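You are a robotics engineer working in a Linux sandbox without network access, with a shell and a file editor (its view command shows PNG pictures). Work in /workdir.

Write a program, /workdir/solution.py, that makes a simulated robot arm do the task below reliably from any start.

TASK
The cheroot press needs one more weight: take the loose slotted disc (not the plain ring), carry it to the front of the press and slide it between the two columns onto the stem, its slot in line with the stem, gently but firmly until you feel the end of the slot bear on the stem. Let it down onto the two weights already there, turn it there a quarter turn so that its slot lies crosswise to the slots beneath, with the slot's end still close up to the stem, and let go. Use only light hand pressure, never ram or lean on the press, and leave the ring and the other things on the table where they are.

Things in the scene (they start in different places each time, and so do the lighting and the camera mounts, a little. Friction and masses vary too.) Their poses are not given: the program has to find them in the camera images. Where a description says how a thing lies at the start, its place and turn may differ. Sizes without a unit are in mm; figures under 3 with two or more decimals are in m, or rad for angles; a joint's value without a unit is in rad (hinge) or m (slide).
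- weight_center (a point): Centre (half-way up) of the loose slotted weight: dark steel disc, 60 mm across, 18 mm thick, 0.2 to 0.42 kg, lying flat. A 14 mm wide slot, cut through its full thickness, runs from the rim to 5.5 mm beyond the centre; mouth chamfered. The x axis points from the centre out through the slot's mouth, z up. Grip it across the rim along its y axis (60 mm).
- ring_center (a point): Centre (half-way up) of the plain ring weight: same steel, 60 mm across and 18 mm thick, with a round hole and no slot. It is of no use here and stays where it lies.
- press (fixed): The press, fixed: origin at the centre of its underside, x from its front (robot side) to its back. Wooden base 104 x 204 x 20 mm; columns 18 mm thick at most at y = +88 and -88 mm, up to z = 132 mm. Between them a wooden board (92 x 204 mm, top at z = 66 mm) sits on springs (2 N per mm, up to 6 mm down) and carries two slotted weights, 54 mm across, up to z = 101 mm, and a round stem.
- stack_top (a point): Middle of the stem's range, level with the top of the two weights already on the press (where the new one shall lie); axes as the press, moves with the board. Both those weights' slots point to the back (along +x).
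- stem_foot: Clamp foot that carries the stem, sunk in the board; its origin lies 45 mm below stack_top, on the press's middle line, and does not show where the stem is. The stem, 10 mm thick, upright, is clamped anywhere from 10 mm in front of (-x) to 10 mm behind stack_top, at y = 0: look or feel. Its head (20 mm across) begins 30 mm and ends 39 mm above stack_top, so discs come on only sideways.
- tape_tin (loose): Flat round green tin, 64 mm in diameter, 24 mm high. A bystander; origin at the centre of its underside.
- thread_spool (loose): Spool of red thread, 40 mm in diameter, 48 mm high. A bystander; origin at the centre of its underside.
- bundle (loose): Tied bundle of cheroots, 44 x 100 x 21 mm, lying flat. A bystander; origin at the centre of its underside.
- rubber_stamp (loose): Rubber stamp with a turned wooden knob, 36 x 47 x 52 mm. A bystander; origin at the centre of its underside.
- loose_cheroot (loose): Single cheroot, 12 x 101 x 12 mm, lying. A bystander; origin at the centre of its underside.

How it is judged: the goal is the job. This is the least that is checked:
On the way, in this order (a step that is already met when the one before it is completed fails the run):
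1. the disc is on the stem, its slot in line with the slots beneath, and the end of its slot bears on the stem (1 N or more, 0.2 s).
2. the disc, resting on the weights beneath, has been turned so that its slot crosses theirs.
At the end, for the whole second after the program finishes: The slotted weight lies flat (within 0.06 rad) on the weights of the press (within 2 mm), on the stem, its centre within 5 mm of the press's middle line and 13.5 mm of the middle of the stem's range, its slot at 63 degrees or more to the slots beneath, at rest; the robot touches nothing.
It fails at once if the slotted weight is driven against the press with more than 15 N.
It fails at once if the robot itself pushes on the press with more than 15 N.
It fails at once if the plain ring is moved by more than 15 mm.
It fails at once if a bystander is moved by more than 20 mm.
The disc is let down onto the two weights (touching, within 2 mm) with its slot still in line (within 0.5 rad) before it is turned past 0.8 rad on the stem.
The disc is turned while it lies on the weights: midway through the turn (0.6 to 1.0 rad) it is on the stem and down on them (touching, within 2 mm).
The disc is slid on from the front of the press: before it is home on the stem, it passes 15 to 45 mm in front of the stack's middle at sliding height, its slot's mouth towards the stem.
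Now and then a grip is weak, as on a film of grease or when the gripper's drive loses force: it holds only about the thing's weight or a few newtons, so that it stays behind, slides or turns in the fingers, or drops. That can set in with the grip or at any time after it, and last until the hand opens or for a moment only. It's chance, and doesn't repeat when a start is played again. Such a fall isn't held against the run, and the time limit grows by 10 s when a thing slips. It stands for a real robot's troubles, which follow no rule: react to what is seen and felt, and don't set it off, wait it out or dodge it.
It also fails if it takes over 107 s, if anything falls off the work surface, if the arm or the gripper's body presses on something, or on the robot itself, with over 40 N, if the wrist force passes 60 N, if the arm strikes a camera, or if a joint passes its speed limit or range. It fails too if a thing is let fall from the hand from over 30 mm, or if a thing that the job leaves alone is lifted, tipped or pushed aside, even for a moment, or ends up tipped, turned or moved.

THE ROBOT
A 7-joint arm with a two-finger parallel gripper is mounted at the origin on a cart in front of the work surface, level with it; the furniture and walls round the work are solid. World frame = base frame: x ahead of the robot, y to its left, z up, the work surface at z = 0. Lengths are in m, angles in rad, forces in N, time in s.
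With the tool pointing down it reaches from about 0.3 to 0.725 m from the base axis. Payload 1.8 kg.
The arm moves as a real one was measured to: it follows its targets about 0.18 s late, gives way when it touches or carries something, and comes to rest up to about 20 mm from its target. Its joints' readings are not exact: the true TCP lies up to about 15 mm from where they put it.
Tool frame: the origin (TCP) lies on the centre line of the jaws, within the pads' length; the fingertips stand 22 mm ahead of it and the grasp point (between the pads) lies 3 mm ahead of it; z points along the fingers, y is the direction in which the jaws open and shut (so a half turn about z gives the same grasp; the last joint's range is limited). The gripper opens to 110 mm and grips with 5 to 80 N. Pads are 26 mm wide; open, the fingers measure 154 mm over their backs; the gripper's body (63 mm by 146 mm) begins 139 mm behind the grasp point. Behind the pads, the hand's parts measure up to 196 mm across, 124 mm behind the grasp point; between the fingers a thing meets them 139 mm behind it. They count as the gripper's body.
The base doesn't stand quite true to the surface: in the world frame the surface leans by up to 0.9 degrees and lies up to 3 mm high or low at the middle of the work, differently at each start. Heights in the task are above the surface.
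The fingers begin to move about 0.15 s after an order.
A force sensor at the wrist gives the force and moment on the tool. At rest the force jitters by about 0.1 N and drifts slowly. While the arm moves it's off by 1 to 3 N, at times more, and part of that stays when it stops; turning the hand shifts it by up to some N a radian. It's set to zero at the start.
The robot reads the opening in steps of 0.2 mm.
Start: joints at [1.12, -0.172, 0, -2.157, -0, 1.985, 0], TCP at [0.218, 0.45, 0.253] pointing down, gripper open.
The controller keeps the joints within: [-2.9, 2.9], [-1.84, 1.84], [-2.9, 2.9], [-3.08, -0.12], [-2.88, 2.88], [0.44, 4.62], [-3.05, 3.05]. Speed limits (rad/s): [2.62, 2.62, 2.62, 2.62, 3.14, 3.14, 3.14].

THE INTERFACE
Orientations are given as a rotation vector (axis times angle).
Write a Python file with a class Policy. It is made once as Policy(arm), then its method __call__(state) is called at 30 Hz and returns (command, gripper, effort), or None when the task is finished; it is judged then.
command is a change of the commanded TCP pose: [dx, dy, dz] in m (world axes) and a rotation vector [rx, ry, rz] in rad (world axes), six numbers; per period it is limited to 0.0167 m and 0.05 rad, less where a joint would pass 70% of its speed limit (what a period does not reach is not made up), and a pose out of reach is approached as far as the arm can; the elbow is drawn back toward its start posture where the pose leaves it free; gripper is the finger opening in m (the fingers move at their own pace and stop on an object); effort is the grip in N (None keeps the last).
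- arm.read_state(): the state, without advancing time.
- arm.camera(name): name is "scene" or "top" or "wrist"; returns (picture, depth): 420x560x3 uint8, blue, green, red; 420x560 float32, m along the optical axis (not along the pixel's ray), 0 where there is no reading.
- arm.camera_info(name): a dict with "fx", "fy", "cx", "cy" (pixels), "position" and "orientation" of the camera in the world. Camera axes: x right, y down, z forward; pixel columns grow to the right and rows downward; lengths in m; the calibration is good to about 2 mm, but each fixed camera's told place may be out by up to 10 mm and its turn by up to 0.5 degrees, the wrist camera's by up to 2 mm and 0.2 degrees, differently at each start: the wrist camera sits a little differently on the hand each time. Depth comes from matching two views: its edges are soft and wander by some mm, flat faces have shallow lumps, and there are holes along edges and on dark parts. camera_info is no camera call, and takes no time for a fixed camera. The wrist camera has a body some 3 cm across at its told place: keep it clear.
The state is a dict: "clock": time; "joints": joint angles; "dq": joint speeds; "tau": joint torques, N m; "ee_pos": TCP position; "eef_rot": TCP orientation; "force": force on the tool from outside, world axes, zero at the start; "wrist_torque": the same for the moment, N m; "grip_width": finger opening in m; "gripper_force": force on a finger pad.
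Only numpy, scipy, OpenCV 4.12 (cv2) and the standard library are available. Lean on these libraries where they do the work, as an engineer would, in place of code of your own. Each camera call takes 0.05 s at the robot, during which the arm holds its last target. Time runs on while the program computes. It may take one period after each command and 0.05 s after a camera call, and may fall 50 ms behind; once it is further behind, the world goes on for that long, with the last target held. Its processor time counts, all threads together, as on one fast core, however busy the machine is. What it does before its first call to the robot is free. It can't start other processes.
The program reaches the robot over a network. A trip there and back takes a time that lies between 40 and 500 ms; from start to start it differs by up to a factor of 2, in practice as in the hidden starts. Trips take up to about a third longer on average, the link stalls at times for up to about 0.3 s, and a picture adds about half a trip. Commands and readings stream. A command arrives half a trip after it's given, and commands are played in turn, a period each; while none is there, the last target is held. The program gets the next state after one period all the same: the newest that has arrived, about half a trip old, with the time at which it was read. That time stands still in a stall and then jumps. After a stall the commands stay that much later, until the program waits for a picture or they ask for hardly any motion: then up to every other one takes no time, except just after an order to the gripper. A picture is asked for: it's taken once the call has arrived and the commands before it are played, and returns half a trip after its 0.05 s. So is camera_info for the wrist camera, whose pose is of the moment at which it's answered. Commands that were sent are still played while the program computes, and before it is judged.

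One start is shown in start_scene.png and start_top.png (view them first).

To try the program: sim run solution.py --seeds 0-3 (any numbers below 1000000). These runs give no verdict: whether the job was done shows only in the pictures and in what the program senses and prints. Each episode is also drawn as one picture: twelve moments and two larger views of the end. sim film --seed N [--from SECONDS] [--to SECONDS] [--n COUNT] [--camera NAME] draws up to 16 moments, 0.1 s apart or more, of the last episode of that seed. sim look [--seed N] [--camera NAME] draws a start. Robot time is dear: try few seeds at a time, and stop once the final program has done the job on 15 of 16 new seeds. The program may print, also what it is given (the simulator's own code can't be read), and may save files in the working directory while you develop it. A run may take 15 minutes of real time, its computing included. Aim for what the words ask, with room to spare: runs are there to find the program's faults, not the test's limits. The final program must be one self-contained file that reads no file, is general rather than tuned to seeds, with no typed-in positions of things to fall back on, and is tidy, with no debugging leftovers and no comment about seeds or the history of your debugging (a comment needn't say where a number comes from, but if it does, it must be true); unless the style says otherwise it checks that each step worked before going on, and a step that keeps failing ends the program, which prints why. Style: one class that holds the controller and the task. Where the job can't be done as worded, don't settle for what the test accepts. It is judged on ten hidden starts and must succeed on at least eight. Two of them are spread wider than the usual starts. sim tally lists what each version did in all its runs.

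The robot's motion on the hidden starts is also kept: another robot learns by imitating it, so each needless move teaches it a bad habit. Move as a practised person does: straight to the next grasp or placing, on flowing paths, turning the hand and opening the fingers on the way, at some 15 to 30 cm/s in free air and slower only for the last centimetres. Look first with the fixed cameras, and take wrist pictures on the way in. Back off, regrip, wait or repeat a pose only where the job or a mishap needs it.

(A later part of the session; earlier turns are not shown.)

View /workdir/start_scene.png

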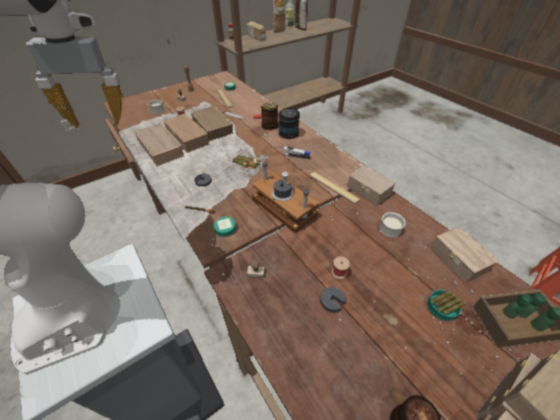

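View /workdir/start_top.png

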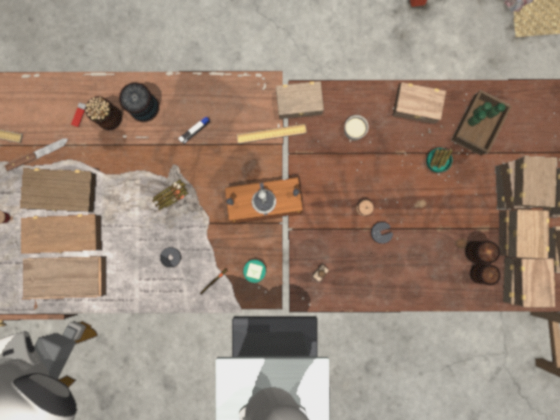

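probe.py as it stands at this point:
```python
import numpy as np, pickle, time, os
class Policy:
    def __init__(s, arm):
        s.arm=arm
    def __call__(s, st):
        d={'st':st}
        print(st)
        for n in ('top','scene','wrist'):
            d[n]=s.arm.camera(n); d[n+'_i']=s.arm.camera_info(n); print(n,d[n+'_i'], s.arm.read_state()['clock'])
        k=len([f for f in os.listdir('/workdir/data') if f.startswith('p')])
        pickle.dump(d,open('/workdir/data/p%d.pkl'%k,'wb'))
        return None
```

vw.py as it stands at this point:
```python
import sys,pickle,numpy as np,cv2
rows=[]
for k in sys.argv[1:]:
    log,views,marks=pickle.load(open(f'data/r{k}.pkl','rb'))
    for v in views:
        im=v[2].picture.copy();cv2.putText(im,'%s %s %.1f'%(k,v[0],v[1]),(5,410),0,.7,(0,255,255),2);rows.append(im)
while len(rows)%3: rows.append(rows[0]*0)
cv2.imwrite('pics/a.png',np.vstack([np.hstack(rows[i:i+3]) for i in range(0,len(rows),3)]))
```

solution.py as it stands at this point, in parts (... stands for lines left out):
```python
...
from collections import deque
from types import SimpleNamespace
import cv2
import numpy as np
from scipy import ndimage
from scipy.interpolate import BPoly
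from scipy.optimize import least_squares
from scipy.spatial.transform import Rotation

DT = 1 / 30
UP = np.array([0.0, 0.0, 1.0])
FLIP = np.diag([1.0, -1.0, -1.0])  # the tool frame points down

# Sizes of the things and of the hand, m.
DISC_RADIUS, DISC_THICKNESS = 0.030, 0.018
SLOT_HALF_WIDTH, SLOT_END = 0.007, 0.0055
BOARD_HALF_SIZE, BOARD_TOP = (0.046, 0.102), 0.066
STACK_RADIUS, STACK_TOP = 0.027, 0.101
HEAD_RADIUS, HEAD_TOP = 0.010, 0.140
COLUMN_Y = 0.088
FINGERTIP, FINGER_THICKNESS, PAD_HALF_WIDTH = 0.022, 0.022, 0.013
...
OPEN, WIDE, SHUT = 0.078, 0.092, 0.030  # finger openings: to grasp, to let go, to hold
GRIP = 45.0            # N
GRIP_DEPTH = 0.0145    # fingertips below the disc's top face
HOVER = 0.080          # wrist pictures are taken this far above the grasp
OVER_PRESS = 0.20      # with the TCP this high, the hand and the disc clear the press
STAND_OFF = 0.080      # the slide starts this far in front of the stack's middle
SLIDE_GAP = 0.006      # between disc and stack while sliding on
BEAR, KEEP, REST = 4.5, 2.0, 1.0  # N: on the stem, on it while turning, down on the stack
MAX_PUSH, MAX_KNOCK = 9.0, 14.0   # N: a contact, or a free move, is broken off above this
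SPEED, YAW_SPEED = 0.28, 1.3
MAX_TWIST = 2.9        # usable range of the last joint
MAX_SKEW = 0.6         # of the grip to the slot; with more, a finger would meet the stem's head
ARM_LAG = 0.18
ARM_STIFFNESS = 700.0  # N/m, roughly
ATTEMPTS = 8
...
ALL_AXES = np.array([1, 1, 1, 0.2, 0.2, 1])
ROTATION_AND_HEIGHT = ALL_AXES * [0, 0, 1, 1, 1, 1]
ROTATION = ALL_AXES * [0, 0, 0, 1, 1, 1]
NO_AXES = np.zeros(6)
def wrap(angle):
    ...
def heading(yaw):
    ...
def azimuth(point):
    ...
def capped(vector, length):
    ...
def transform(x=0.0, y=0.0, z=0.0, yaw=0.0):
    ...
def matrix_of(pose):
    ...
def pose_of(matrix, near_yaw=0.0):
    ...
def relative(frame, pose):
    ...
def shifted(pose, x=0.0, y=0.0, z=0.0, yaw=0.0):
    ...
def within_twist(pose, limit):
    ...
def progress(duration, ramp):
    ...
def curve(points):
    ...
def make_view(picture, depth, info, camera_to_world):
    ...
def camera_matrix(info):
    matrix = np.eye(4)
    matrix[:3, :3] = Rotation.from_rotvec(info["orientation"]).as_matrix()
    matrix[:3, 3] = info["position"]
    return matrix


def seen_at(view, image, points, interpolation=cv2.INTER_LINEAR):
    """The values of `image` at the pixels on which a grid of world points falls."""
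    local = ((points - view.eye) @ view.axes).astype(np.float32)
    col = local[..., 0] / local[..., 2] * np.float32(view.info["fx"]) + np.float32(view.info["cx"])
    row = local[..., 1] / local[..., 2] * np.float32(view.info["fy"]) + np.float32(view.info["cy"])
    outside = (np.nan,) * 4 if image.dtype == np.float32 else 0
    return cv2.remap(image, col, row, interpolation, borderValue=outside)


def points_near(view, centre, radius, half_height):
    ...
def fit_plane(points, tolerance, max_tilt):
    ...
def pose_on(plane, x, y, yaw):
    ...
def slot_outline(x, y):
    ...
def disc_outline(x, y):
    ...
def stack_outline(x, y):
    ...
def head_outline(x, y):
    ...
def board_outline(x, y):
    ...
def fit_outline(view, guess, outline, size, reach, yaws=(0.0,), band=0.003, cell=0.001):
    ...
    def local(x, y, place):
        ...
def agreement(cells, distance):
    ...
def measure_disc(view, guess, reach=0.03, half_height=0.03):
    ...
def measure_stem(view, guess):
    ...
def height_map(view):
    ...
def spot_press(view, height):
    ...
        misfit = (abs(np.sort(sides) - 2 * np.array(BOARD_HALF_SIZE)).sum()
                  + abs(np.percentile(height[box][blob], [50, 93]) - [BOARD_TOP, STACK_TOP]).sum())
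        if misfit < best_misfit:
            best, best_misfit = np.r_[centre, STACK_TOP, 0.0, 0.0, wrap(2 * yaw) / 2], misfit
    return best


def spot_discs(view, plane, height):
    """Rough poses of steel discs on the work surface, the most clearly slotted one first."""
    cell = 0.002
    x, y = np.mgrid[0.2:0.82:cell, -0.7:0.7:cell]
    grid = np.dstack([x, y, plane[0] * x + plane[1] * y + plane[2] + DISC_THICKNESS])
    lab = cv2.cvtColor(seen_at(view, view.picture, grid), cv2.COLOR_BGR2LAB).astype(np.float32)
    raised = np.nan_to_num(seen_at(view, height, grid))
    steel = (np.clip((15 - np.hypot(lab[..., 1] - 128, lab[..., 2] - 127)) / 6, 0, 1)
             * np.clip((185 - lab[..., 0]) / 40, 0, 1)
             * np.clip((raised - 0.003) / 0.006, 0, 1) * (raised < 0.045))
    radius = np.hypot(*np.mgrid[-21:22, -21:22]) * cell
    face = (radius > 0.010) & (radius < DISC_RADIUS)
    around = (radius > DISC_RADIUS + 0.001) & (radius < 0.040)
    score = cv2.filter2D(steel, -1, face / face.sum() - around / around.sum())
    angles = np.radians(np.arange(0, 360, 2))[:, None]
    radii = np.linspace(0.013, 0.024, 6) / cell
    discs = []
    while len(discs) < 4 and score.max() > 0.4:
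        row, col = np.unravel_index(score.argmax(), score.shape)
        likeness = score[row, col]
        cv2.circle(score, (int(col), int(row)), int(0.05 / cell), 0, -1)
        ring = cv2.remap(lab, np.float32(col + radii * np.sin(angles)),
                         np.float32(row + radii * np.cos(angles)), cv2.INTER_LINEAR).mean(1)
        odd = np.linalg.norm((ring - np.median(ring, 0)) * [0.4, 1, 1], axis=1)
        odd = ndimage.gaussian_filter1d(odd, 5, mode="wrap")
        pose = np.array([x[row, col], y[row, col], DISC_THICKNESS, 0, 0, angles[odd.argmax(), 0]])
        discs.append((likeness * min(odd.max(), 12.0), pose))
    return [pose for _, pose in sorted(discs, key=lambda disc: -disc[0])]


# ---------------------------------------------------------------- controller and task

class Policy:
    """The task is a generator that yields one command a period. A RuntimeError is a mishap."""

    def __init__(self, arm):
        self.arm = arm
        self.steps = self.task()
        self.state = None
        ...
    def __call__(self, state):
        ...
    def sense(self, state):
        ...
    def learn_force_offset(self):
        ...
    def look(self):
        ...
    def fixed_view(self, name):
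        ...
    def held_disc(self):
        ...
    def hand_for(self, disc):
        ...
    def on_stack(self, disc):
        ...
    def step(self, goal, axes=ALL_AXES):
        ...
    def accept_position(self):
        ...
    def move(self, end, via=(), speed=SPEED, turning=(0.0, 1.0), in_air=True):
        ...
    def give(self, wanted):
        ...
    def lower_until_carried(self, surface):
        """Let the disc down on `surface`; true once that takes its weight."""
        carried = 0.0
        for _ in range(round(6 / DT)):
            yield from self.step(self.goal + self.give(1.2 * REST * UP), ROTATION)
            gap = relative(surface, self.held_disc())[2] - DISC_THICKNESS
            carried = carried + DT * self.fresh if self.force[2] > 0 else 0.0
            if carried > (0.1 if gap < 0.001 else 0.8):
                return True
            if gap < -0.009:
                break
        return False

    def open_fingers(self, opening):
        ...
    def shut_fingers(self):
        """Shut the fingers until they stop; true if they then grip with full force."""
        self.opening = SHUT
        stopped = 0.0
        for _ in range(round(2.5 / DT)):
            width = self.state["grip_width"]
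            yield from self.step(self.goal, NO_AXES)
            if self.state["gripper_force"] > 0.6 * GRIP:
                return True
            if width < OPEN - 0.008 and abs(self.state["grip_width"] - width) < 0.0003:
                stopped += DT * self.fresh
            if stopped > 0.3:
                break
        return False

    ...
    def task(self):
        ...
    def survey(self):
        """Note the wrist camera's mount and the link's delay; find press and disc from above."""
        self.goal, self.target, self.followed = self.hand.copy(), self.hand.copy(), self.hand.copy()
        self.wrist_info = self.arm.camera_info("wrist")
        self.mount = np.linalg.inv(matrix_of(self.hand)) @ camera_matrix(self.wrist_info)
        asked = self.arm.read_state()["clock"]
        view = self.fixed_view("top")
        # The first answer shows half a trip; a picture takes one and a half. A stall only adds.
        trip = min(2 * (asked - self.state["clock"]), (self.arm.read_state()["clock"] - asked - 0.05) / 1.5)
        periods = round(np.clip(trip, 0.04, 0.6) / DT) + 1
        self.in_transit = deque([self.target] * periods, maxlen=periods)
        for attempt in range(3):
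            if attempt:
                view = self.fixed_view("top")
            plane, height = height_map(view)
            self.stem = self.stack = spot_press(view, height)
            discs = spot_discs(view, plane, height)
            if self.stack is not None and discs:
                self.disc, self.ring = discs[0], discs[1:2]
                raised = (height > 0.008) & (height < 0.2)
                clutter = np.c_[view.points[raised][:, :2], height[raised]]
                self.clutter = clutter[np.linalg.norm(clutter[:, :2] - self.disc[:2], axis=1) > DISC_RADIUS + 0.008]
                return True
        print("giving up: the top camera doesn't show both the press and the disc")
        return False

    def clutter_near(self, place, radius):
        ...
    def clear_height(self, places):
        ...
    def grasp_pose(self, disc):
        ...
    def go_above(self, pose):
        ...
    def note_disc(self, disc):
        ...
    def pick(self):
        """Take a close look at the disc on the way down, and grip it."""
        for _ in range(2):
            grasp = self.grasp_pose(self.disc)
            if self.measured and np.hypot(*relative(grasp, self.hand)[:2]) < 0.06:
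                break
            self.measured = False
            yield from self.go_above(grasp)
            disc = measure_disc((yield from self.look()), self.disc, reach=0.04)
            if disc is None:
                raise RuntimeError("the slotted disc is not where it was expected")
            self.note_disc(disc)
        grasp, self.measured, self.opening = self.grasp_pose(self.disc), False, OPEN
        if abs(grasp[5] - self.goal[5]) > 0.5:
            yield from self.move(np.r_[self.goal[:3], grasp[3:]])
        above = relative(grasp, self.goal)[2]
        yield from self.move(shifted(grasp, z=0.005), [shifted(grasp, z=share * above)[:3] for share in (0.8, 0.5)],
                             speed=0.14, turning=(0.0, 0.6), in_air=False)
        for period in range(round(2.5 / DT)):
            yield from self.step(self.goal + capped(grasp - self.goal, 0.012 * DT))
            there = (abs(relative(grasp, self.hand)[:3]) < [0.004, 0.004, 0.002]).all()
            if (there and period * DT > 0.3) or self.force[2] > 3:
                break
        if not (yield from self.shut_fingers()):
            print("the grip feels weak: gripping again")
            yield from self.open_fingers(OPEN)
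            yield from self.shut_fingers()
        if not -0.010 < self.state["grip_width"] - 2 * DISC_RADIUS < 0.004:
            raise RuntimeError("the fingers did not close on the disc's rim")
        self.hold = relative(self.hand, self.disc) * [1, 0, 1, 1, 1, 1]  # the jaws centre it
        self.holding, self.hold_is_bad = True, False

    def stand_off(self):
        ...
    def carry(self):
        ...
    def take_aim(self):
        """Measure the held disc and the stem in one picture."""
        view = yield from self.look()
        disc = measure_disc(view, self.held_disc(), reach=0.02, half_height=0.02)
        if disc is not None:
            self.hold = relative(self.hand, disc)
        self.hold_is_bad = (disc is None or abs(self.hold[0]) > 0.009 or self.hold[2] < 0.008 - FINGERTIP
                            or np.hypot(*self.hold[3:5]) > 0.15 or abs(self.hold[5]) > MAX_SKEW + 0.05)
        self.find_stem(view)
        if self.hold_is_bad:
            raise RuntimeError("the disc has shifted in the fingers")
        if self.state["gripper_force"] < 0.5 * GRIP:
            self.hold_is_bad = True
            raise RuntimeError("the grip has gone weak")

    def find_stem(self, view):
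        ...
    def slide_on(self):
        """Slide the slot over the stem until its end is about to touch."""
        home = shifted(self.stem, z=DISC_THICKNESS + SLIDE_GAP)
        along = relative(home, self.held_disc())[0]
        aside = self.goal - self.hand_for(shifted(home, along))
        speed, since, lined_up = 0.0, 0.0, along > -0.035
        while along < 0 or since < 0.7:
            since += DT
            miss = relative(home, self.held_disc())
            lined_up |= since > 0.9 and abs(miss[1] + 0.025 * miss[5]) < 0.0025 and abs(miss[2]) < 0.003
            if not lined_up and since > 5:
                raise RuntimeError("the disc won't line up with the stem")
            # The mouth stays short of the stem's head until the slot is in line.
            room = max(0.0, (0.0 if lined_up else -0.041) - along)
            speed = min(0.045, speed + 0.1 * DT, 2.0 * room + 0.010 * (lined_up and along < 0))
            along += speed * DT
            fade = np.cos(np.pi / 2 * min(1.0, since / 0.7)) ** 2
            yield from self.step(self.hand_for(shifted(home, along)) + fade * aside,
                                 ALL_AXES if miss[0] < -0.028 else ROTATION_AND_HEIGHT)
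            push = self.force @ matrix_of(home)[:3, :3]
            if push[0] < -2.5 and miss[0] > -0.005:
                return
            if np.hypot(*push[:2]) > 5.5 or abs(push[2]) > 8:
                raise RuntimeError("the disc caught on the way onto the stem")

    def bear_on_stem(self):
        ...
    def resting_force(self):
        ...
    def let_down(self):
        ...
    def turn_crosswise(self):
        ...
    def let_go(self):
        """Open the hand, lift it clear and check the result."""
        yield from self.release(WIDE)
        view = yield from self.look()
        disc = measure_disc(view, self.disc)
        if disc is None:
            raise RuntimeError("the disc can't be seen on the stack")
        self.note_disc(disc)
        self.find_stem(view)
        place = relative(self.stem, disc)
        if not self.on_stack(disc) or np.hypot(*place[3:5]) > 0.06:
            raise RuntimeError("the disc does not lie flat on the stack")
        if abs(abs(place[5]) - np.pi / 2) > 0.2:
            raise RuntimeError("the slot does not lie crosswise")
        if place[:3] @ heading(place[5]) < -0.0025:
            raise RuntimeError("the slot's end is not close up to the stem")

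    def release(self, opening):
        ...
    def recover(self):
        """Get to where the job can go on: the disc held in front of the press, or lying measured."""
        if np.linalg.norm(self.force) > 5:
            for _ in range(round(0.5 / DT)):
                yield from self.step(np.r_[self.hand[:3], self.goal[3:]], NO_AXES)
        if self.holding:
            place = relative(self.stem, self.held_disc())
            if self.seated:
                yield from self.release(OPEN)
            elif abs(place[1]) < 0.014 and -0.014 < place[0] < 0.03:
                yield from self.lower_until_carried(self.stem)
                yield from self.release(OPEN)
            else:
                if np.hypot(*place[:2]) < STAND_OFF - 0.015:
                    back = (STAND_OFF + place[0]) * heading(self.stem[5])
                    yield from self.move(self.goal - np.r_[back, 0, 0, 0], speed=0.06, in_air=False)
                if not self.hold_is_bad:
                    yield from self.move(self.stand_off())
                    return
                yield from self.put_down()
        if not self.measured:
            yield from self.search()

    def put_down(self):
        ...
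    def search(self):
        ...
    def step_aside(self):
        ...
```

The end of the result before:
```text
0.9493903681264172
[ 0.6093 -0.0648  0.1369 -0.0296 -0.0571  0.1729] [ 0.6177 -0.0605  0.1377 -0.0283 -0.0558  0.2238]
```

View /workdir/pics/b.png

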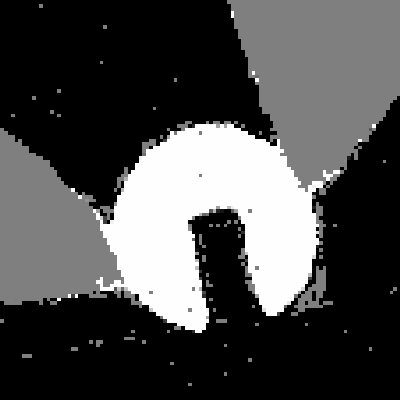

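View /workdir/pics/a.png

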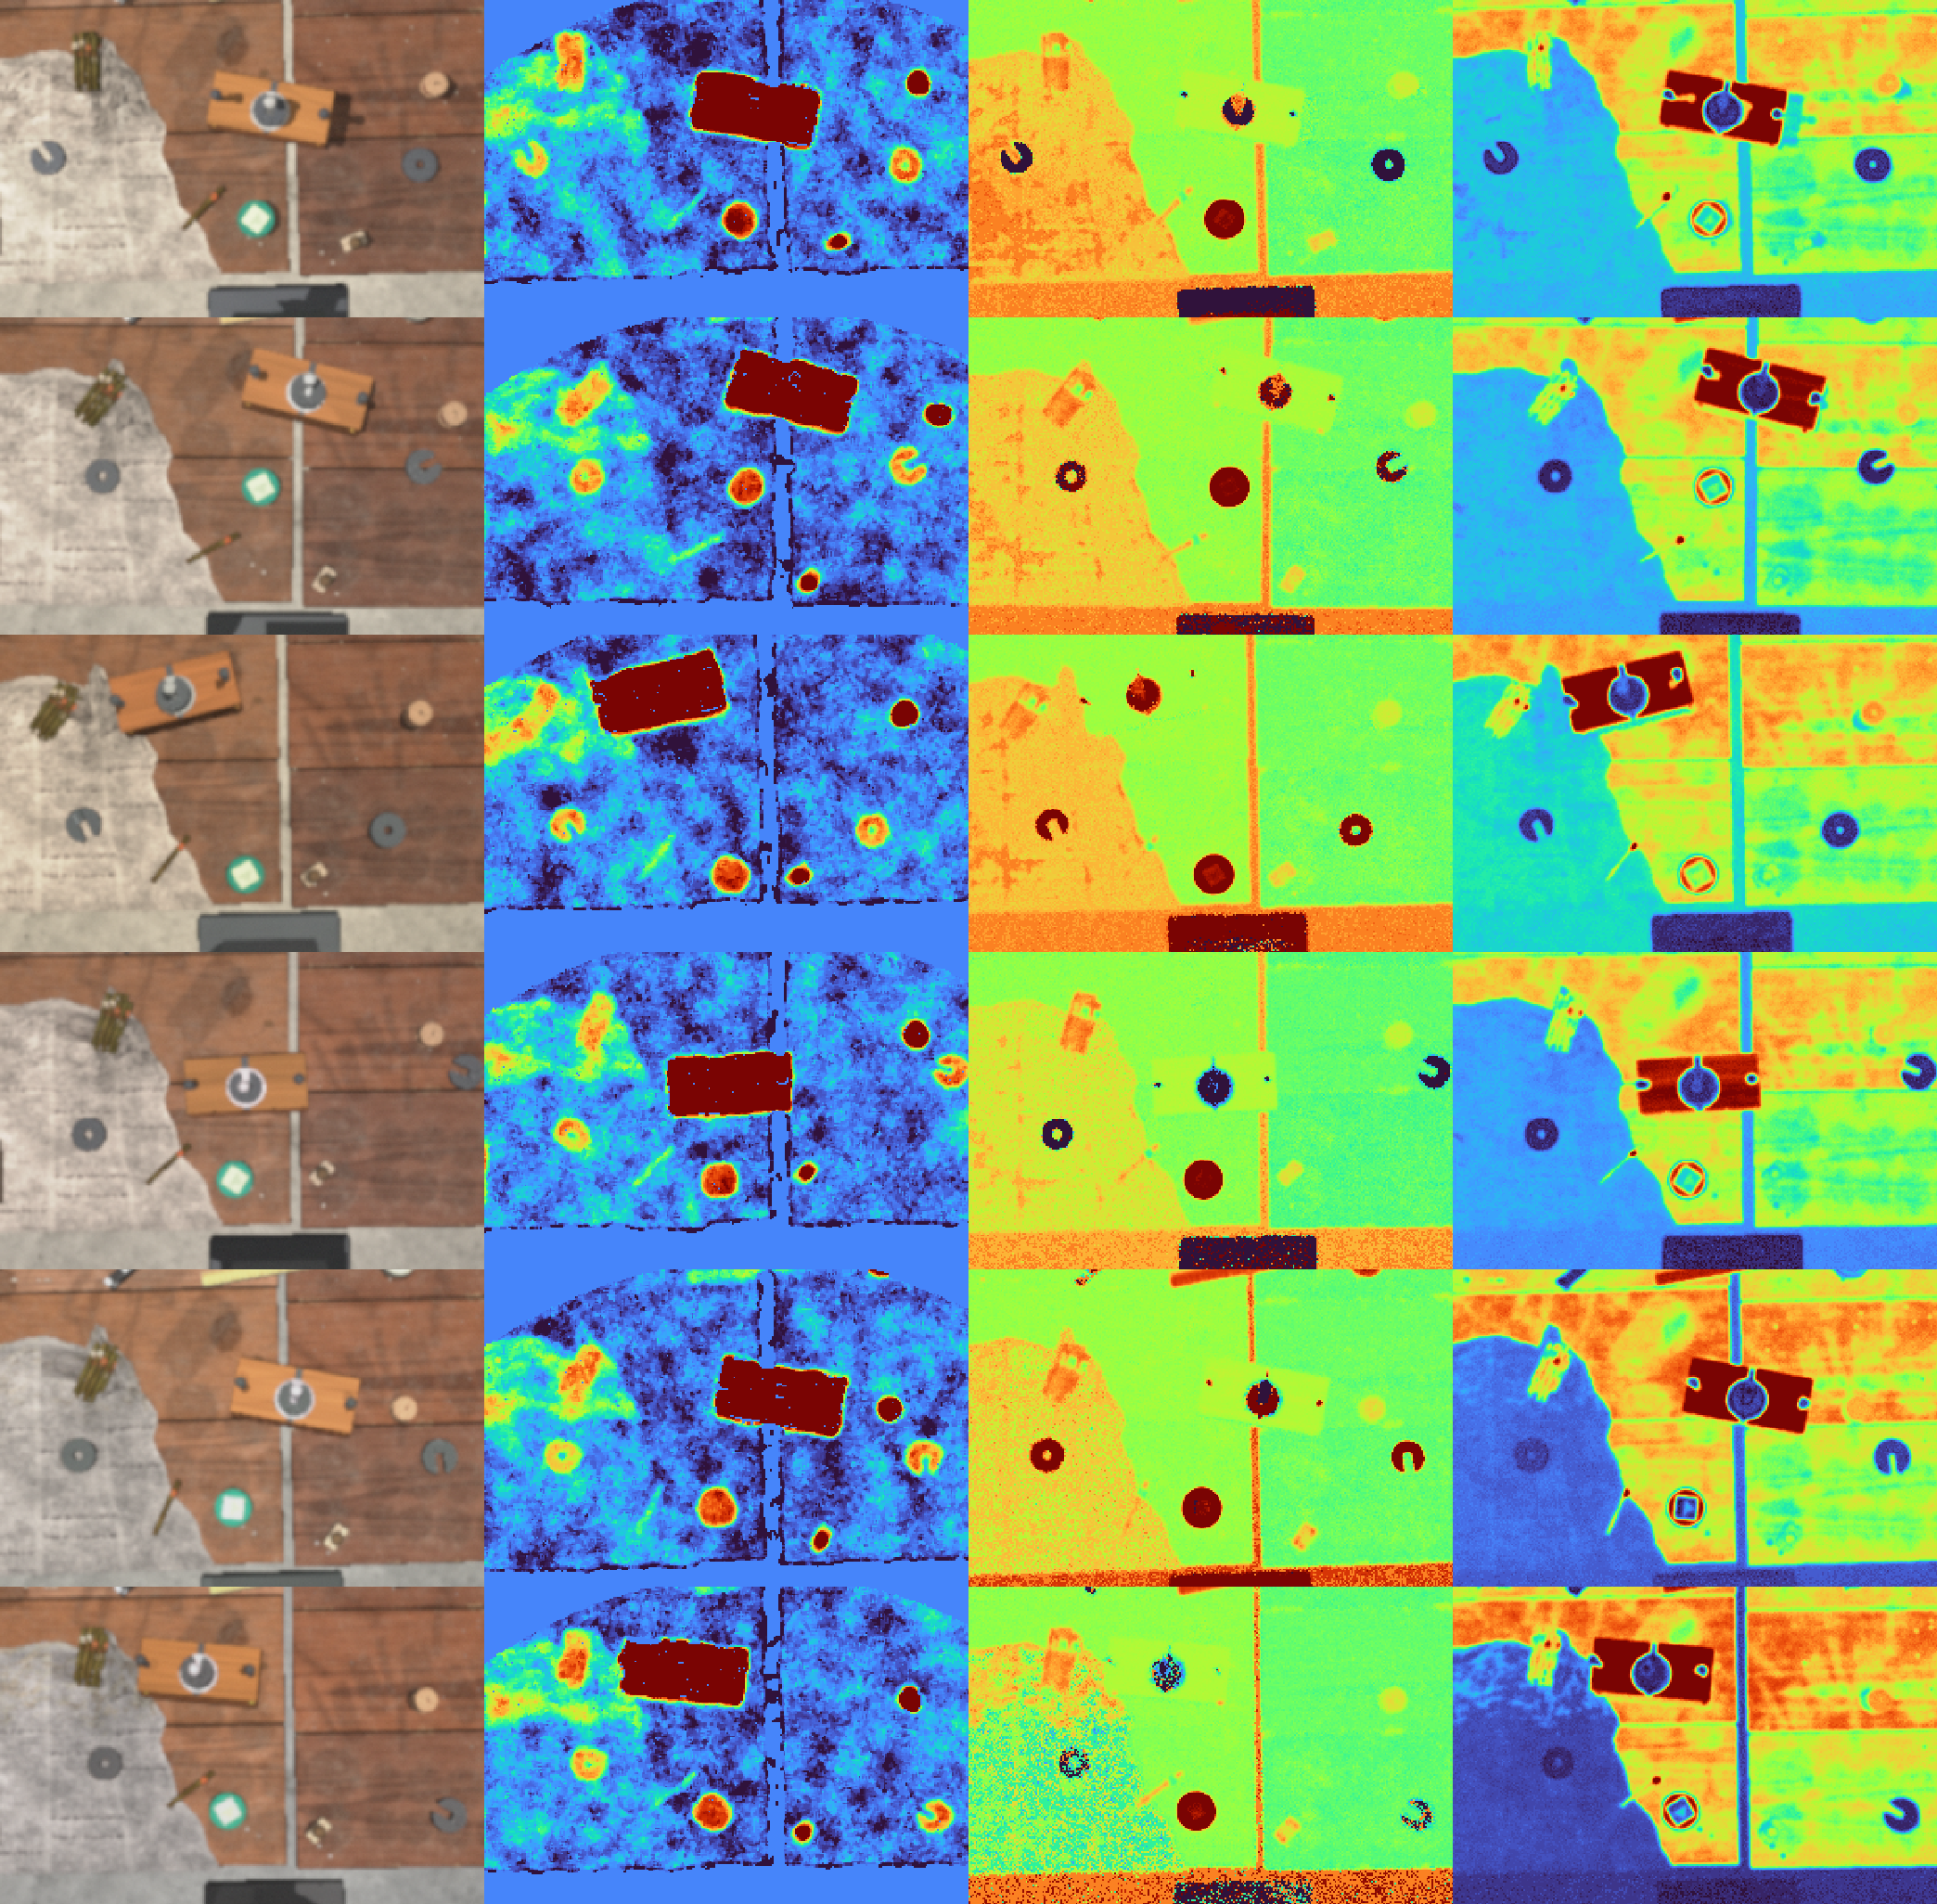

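```bash
cd /workdir; python3 - <<'E'
s=open('solution.py').read()
def rep(a,b):
    global s
    assert s.count(a)==1,a
    s=s.replace(a,b)
def between(a,b,new):
    global s
    i=s.index(a);j=s.index(b,i);s=s[:i]+new+s[j:]
between('''    lab = cv2.cvtColor(seen_at''','''    angles = np.radians''','''    lab = lab_of(seen_at(view, view.picture, grid))
    raised = np.nan_to_num(seen_at(view, height, grid))
    steel = (np.clip((15 - np.hypot(lab[..., 1], lab[..., 2] + 1)) / 6, 0, 1)
             * np.clip((200 - lab[..., 0]) / 40, 0, 1)
             * np.clip((raised - 0.004) / 0.007, 0, 1) * (raised < 0.045))
    radius = np.hypot(*np.mgrid[-21:22, -21:22]) * cell
    face = (radius > 0.010) & (radius < DISC_RADIUS)
    around = (radius > DISC_RADIUS + 0.001) & (radius < 0.040)
    likeness = cv2.filter2D(steel, -1, face / face.sum())
    step = cv2.filter2D(lab, -1, face / face.sum() - around / around.sum())
    step[..., 0] = np.minimum(step[..., 0], 0)  # steel is never the brighter one
    score = likeness ** 2 * np.linalg.norm(step * COLOUR_WEIGHTS, axis=2)
''')
between('''    while len(discs) < 4''','''        ring = cv2.remap''','''    while len(discs) < 4 and score.max() > 4.0:
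        row, col = np.unravel_index(score.argmax(), score.shape)
        strength = min(score[row, col], 8.0)
        cv2.circle(score, (int(col), int(row)), int(0.05 / cell), 0, -1)
''')
rep("* [0.4, 1, 1], axis=1)","* COLOUR_WEIGHTS, axis=1)")
rep("discs.append((likeness * min(odd.max(), 12.0), pose))","discs.append((strength * min(odd.max(), 12.0), pose))")
rep('''FLIP = np.diag''','''COLOUR_WEIGHTS = np.float32([0.4, 1.0, 1.0])  # Lab: lightness counts less than hue
FLIP = np.diag''')
rep('''def seen_at(''','''def lab_of(picture):
    return cv2.cvtColor(picture, cv2.COLOR_BGR2LAB) - np.float32([0, 128, 128])


def seen_at(''')
rep('''

# ---------------------------------------------------------------- controller''','''

def spot_clutter(view, height, disc):
    """x, y and height of all that stands on the surface, bar the disc and crumpled paper."""
    lightness, red, yellow = np.moveaxis(lab_of(view.picture), 2, 0)
    other = (np.linalg.norm(view.points[..., :2] - disc[:2], axis=2) > DISC_RADIUS + 0.008) & (height < 0.2)
    paper = (lightness > 125) & (np.hypot(red, yellow) < 20)
    solid = other & (height > np.where(paper, 0.026, 0.012))
    # A single cheroot is too thin for the depth picture, but its colour tells.
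    tobacco = (lightness < 125) & (yellow > 12) & (yellow > 1.9 * red) & (height > 0.001)
    found = other & (tobacco | (ndimage.binary_dilation(solid, iterations=3) & (height > 0.007)))
    return np.c_[view.points[found][:, :2], height[found]]


# ---------------------------------------------------------------- controller''')
between('''                raised = (height > 0.008)''','''                return True''','''                self.clutter = spot_clutter(view, height, self.disc)
''')
rep('''            if self.measured and np.hypot(*relative(grasp, self.hand)[:2]) < 0.06:
''','''            close = np.hypot(*relative(grasp, self.hand)[:2]) < 0.05 and abs(grasp[5] - self.hand[5]) < 0.6
            if self.measured and close:
''')
rep('''        if abs(grasp[5] - self.goal[5]) > 0.5:
            yield from self.move(np.r_[self.goal[:3], grasp[3:]])
''','')
rep("abs(self.hold[0]) > 0.009","abs(self.hold[0]) > 0.010")
rep('''        speed, since, lined_up = 0.0, 0.0, along > -0.035
''','''        speed, since, lined_up = 0.0, 0.0, along > -0.035
        # The hand goes on this far, against the arm's spring, before a catch can be answered.
        fastest = min(0.045, 0.013 / (DT * len(self.in_transit) + 0.05))
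        width = self.state["grip_width"]
''')
rep("speed = min(0.045, speed","speed = min(fastest, speed")
rep('''            if np.hypot(*push[:2]) > 5.5 or abs(push[2]) > 8:
                raise RuntimeError("the disc caught on the way onto the stem")
''','''            if push[0] < -3.5 or abs(push[1]) > 5 or abs(push[2]) > 7:
                raise RuntimeError("the disc caught on the way onto the stem")
            if along < -0.040 and abs(self.state["grip_width"] - width) > 0.001:
                raise RuntimeError("the disc has moved in the fingers")
''')
rep("if np.linalg.norm(self.force) > 5:","if np.linalg.norm(self.force) > 6 or np.hypot(*self.force[:2]) > 3:  # ease off first")
rep("abs(abs(place[5]) - np.pi / 2) > 0.2:","abs(abs(place[5]) - np.pi / 2) > 0.15:")
open('solution.py','w').write(s)
E
cat > probe.py <<'E'
import numpy as np, pickle, time, os
class Policy:
    def __init__(s, arm): s.arm=arm
    def __call__(s, st):
        d={}
        d['top']=s.arm.camera('top'); d['top_i']=s.arm.camera_info('top')
        pickle.dump(d,open('/workdir/data/t%d.pkl'%(d['top_i']['position'][0]*1e6),'wb'))
E
sim run probe.py --seeds 100-117 | tail -1
cat > t7.py <<'E'
import pickle,glob
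from solution import *
np.set_printoptions(precision=3,suppress=True)
src=open('solution.py').read().replace("discs.append((strength","print('   sc %.1f odd %.1f'%(sc0,odd.max()),end='');discs.append((strength").replace("strength = min(","sc0=score[row,col];strength = min(").replace("score.max() > 4.0","score.max() > 1.5")
G={};exec(src,G)
rows=[]
for f in sorted(glob.glob('data/[pt]*.pkl')):
    d=pickle.load(open(f,'rb'));v=make_view(*d['top'],d['top_i'],camera_matrix(d['top_i']));pl,h=height_map(v)
    G['spot_discs'](v,pl,h);ds=spot_discs(v,pl,h);p=spot_press(v,h);print(' ',p[[0,1,5]],ds[0][:2])
    c=spot_clutter(v,h,ds[0]);im=cv2.resize(v.picture,None,fx=1.5,fy=1.5)
    def px(P):
        l=(P-v.eye)@v.axes;return (np.stack([l[...,0]/l[...,2]*v.info['fx']+v.info['cx'],l[...,1]/l[...,2]*v.info['fy']+v.info['cy']],-1)*1.5).astype(int)
    q=px(np.c_[c[:,:2],c[:,2]+pl[2]]);q=q.clip(0,[839,629]);im[q[:,1],q[:,0]]=(255,0,255)
    for o,col in((ds[0],(0,255,0)),(p,(255,0,0))): cv2.line(im,px(o[:3]),px(o[:3]+.06*heading(o[5])),col,2)
    rows.append(im[200:480,160:660])
cv2.imwrite('pics/a.png',np.vstack([np.hstack(rows[i:i+4]) for i in range(0,24,4)]))
E
python3 t7.py
```

View /workdir/pics/a.png

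```text
18 run
   sc 14.7 odd 0.5   sc 13.8 odd 29.1  [ 0.576 -0.005 -0.209] [0.504 0.382]
   sc 19.4 odd 0.9   sc 11.5 odd 20.9  [ 0.649 -0.054 -0.246] [ 0.522 -0.25 ]
   sc 15.6 odd 28.8   sc 12.3 odd 0.6   sc 2.0 odd 16.6  [0.638 0.153 0.215] [0.42  0.314]
   sc 21.7 odd 0.9   sc 12.0 odd 18.5   sc 2.0 odd 15.1   sc 1.6 odd 21.8  [0.526 0.035 0.027] [ 0.544 -0.344]
   sc 15.0 odd 1.4   sc 11.8 odd 17.6   sc 3.5 odd 21.1   sc 2.2 odd 25.9  [ 0.559 -0.053 -0.215] [ 0.448 -0.292]
   sc 17.4 odd 1.2   sc 8.1 odd 18.8   sc 2.8 odd 22.6   sc 2.2 odd 27.1  [ 0.624  0.117 -0.122] [ 0.364 -0.312]
   sc 21.5 odd 36.0   sc 13.2 odd 0.5  [ 0.65  -0.043 -0.041] [0.348 0.256]
   sc 25.9 odd 1.6   sc 7.0 odd 14.5  [ 0.585 -0.01   0.036] [ 0.378 -0.404]
   sc 17.8 odd 39.3   sc 14.7 odd 0.6   sc 1.8 odd 26.3   sc 1.7 odd 21.2  [ 0.64  -0.004  0.061] [0.54  0.378]
   sc 17.9 odd 0.9   sc 9.6 odd 15.1   sc 2.3 odd 13.6   sc 1.8 odd 28.9  [ 0.574 -0.02  -0.075] [ 0.388 -0.306]
   sc 18.0 odd 0.9   sc 9.0 odd 12.2   sc 2.0 odd 13.4  [ 0.58   0.056 -0.246] [ 0.464 -0.258]
   sc 14.0 odd 0.9   sc 13.5 odd 24.5   sc 2.4 odd 17.5   sc 2.2 odd 23.7  [ 0.611 -0.072 -0.095] [0.464 0.286]
   sc 16.0 odd 1.2   sc 5.0 odd 10.6   sc 2.5 odd 25.9   sc 1.7 odd 18.3  [ 0.598 -0.062  0.11 ] [0.466 0.222]
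   sc 14.4 odd 0.8   sc 12.6 odd 17.9   sc 2.5 odd 20.9   sc 1.8 odd 27.4  [ 0.636 -0.055  0.202] [0.402 0.25 ]
   sc 11.5 odd 1.3   sc 11.5 odd 19.4  [ 0.536  0.115 -0.239] [0.43  0.322]
   sc 17.8 odd 0.7   sc 9.9 odd 14.7   sc 2.4 odd 17.2   sc 1.7 odd 22.1  [0.583 0.022 0.103] [ 0.41  -0.362]
   sc 22.4 odd 0.8   sc 12.5 odd 20.8   sc 1.7 odd 15.4  [ 0.536  0.031 -0.208] [ 0.494 -0.254]
   sc 11.6 odd 1.9   sc 10.6 odd 15.9   sc 3.6 odd 20.6   sc 1.7 odd 23.2  [ 0.589 -0.006  0.155] [ 0.424 -0.338]
   sc 11.5 odd 1.1   sc 9.8 odd 21.1  [0.579 0.056 0.23 ] [ 0.49  -0.204]
   sc 14.6 odd 1.3   sc 10.8 odd 19.7   sc 2.7 odd 16.9   sc 2.0 odd 11.9  [ 0.631  0.073 -0.02 ] [ 0.482 -0.196]
   sc 12.0 odd 0.7   sc 11.3 odd 23.0  [ 0.508  0.051 -0.103] [0.556 0.224]
   sc 21.6 odd 45.3   sc 12.9 odd 1.1   sc 1.9 odd 43.2   sc 1.8 odd 43.2  [ 0.559  0.097 -0.073] [0.33  0.382]
   sc 19.8 odd 32.9   sc 11.7 odd 0.5  [ 0.653 -0.064  0.078] [0.428 0.34 ]
   sc 14.9 odd 1.5   sc 10.0 odd 12.2   sc 2.3 odd 14.0   sc 1.6 odd 20.5  [ 0.7   -0.062  0.025] [0.54  0.328]
```

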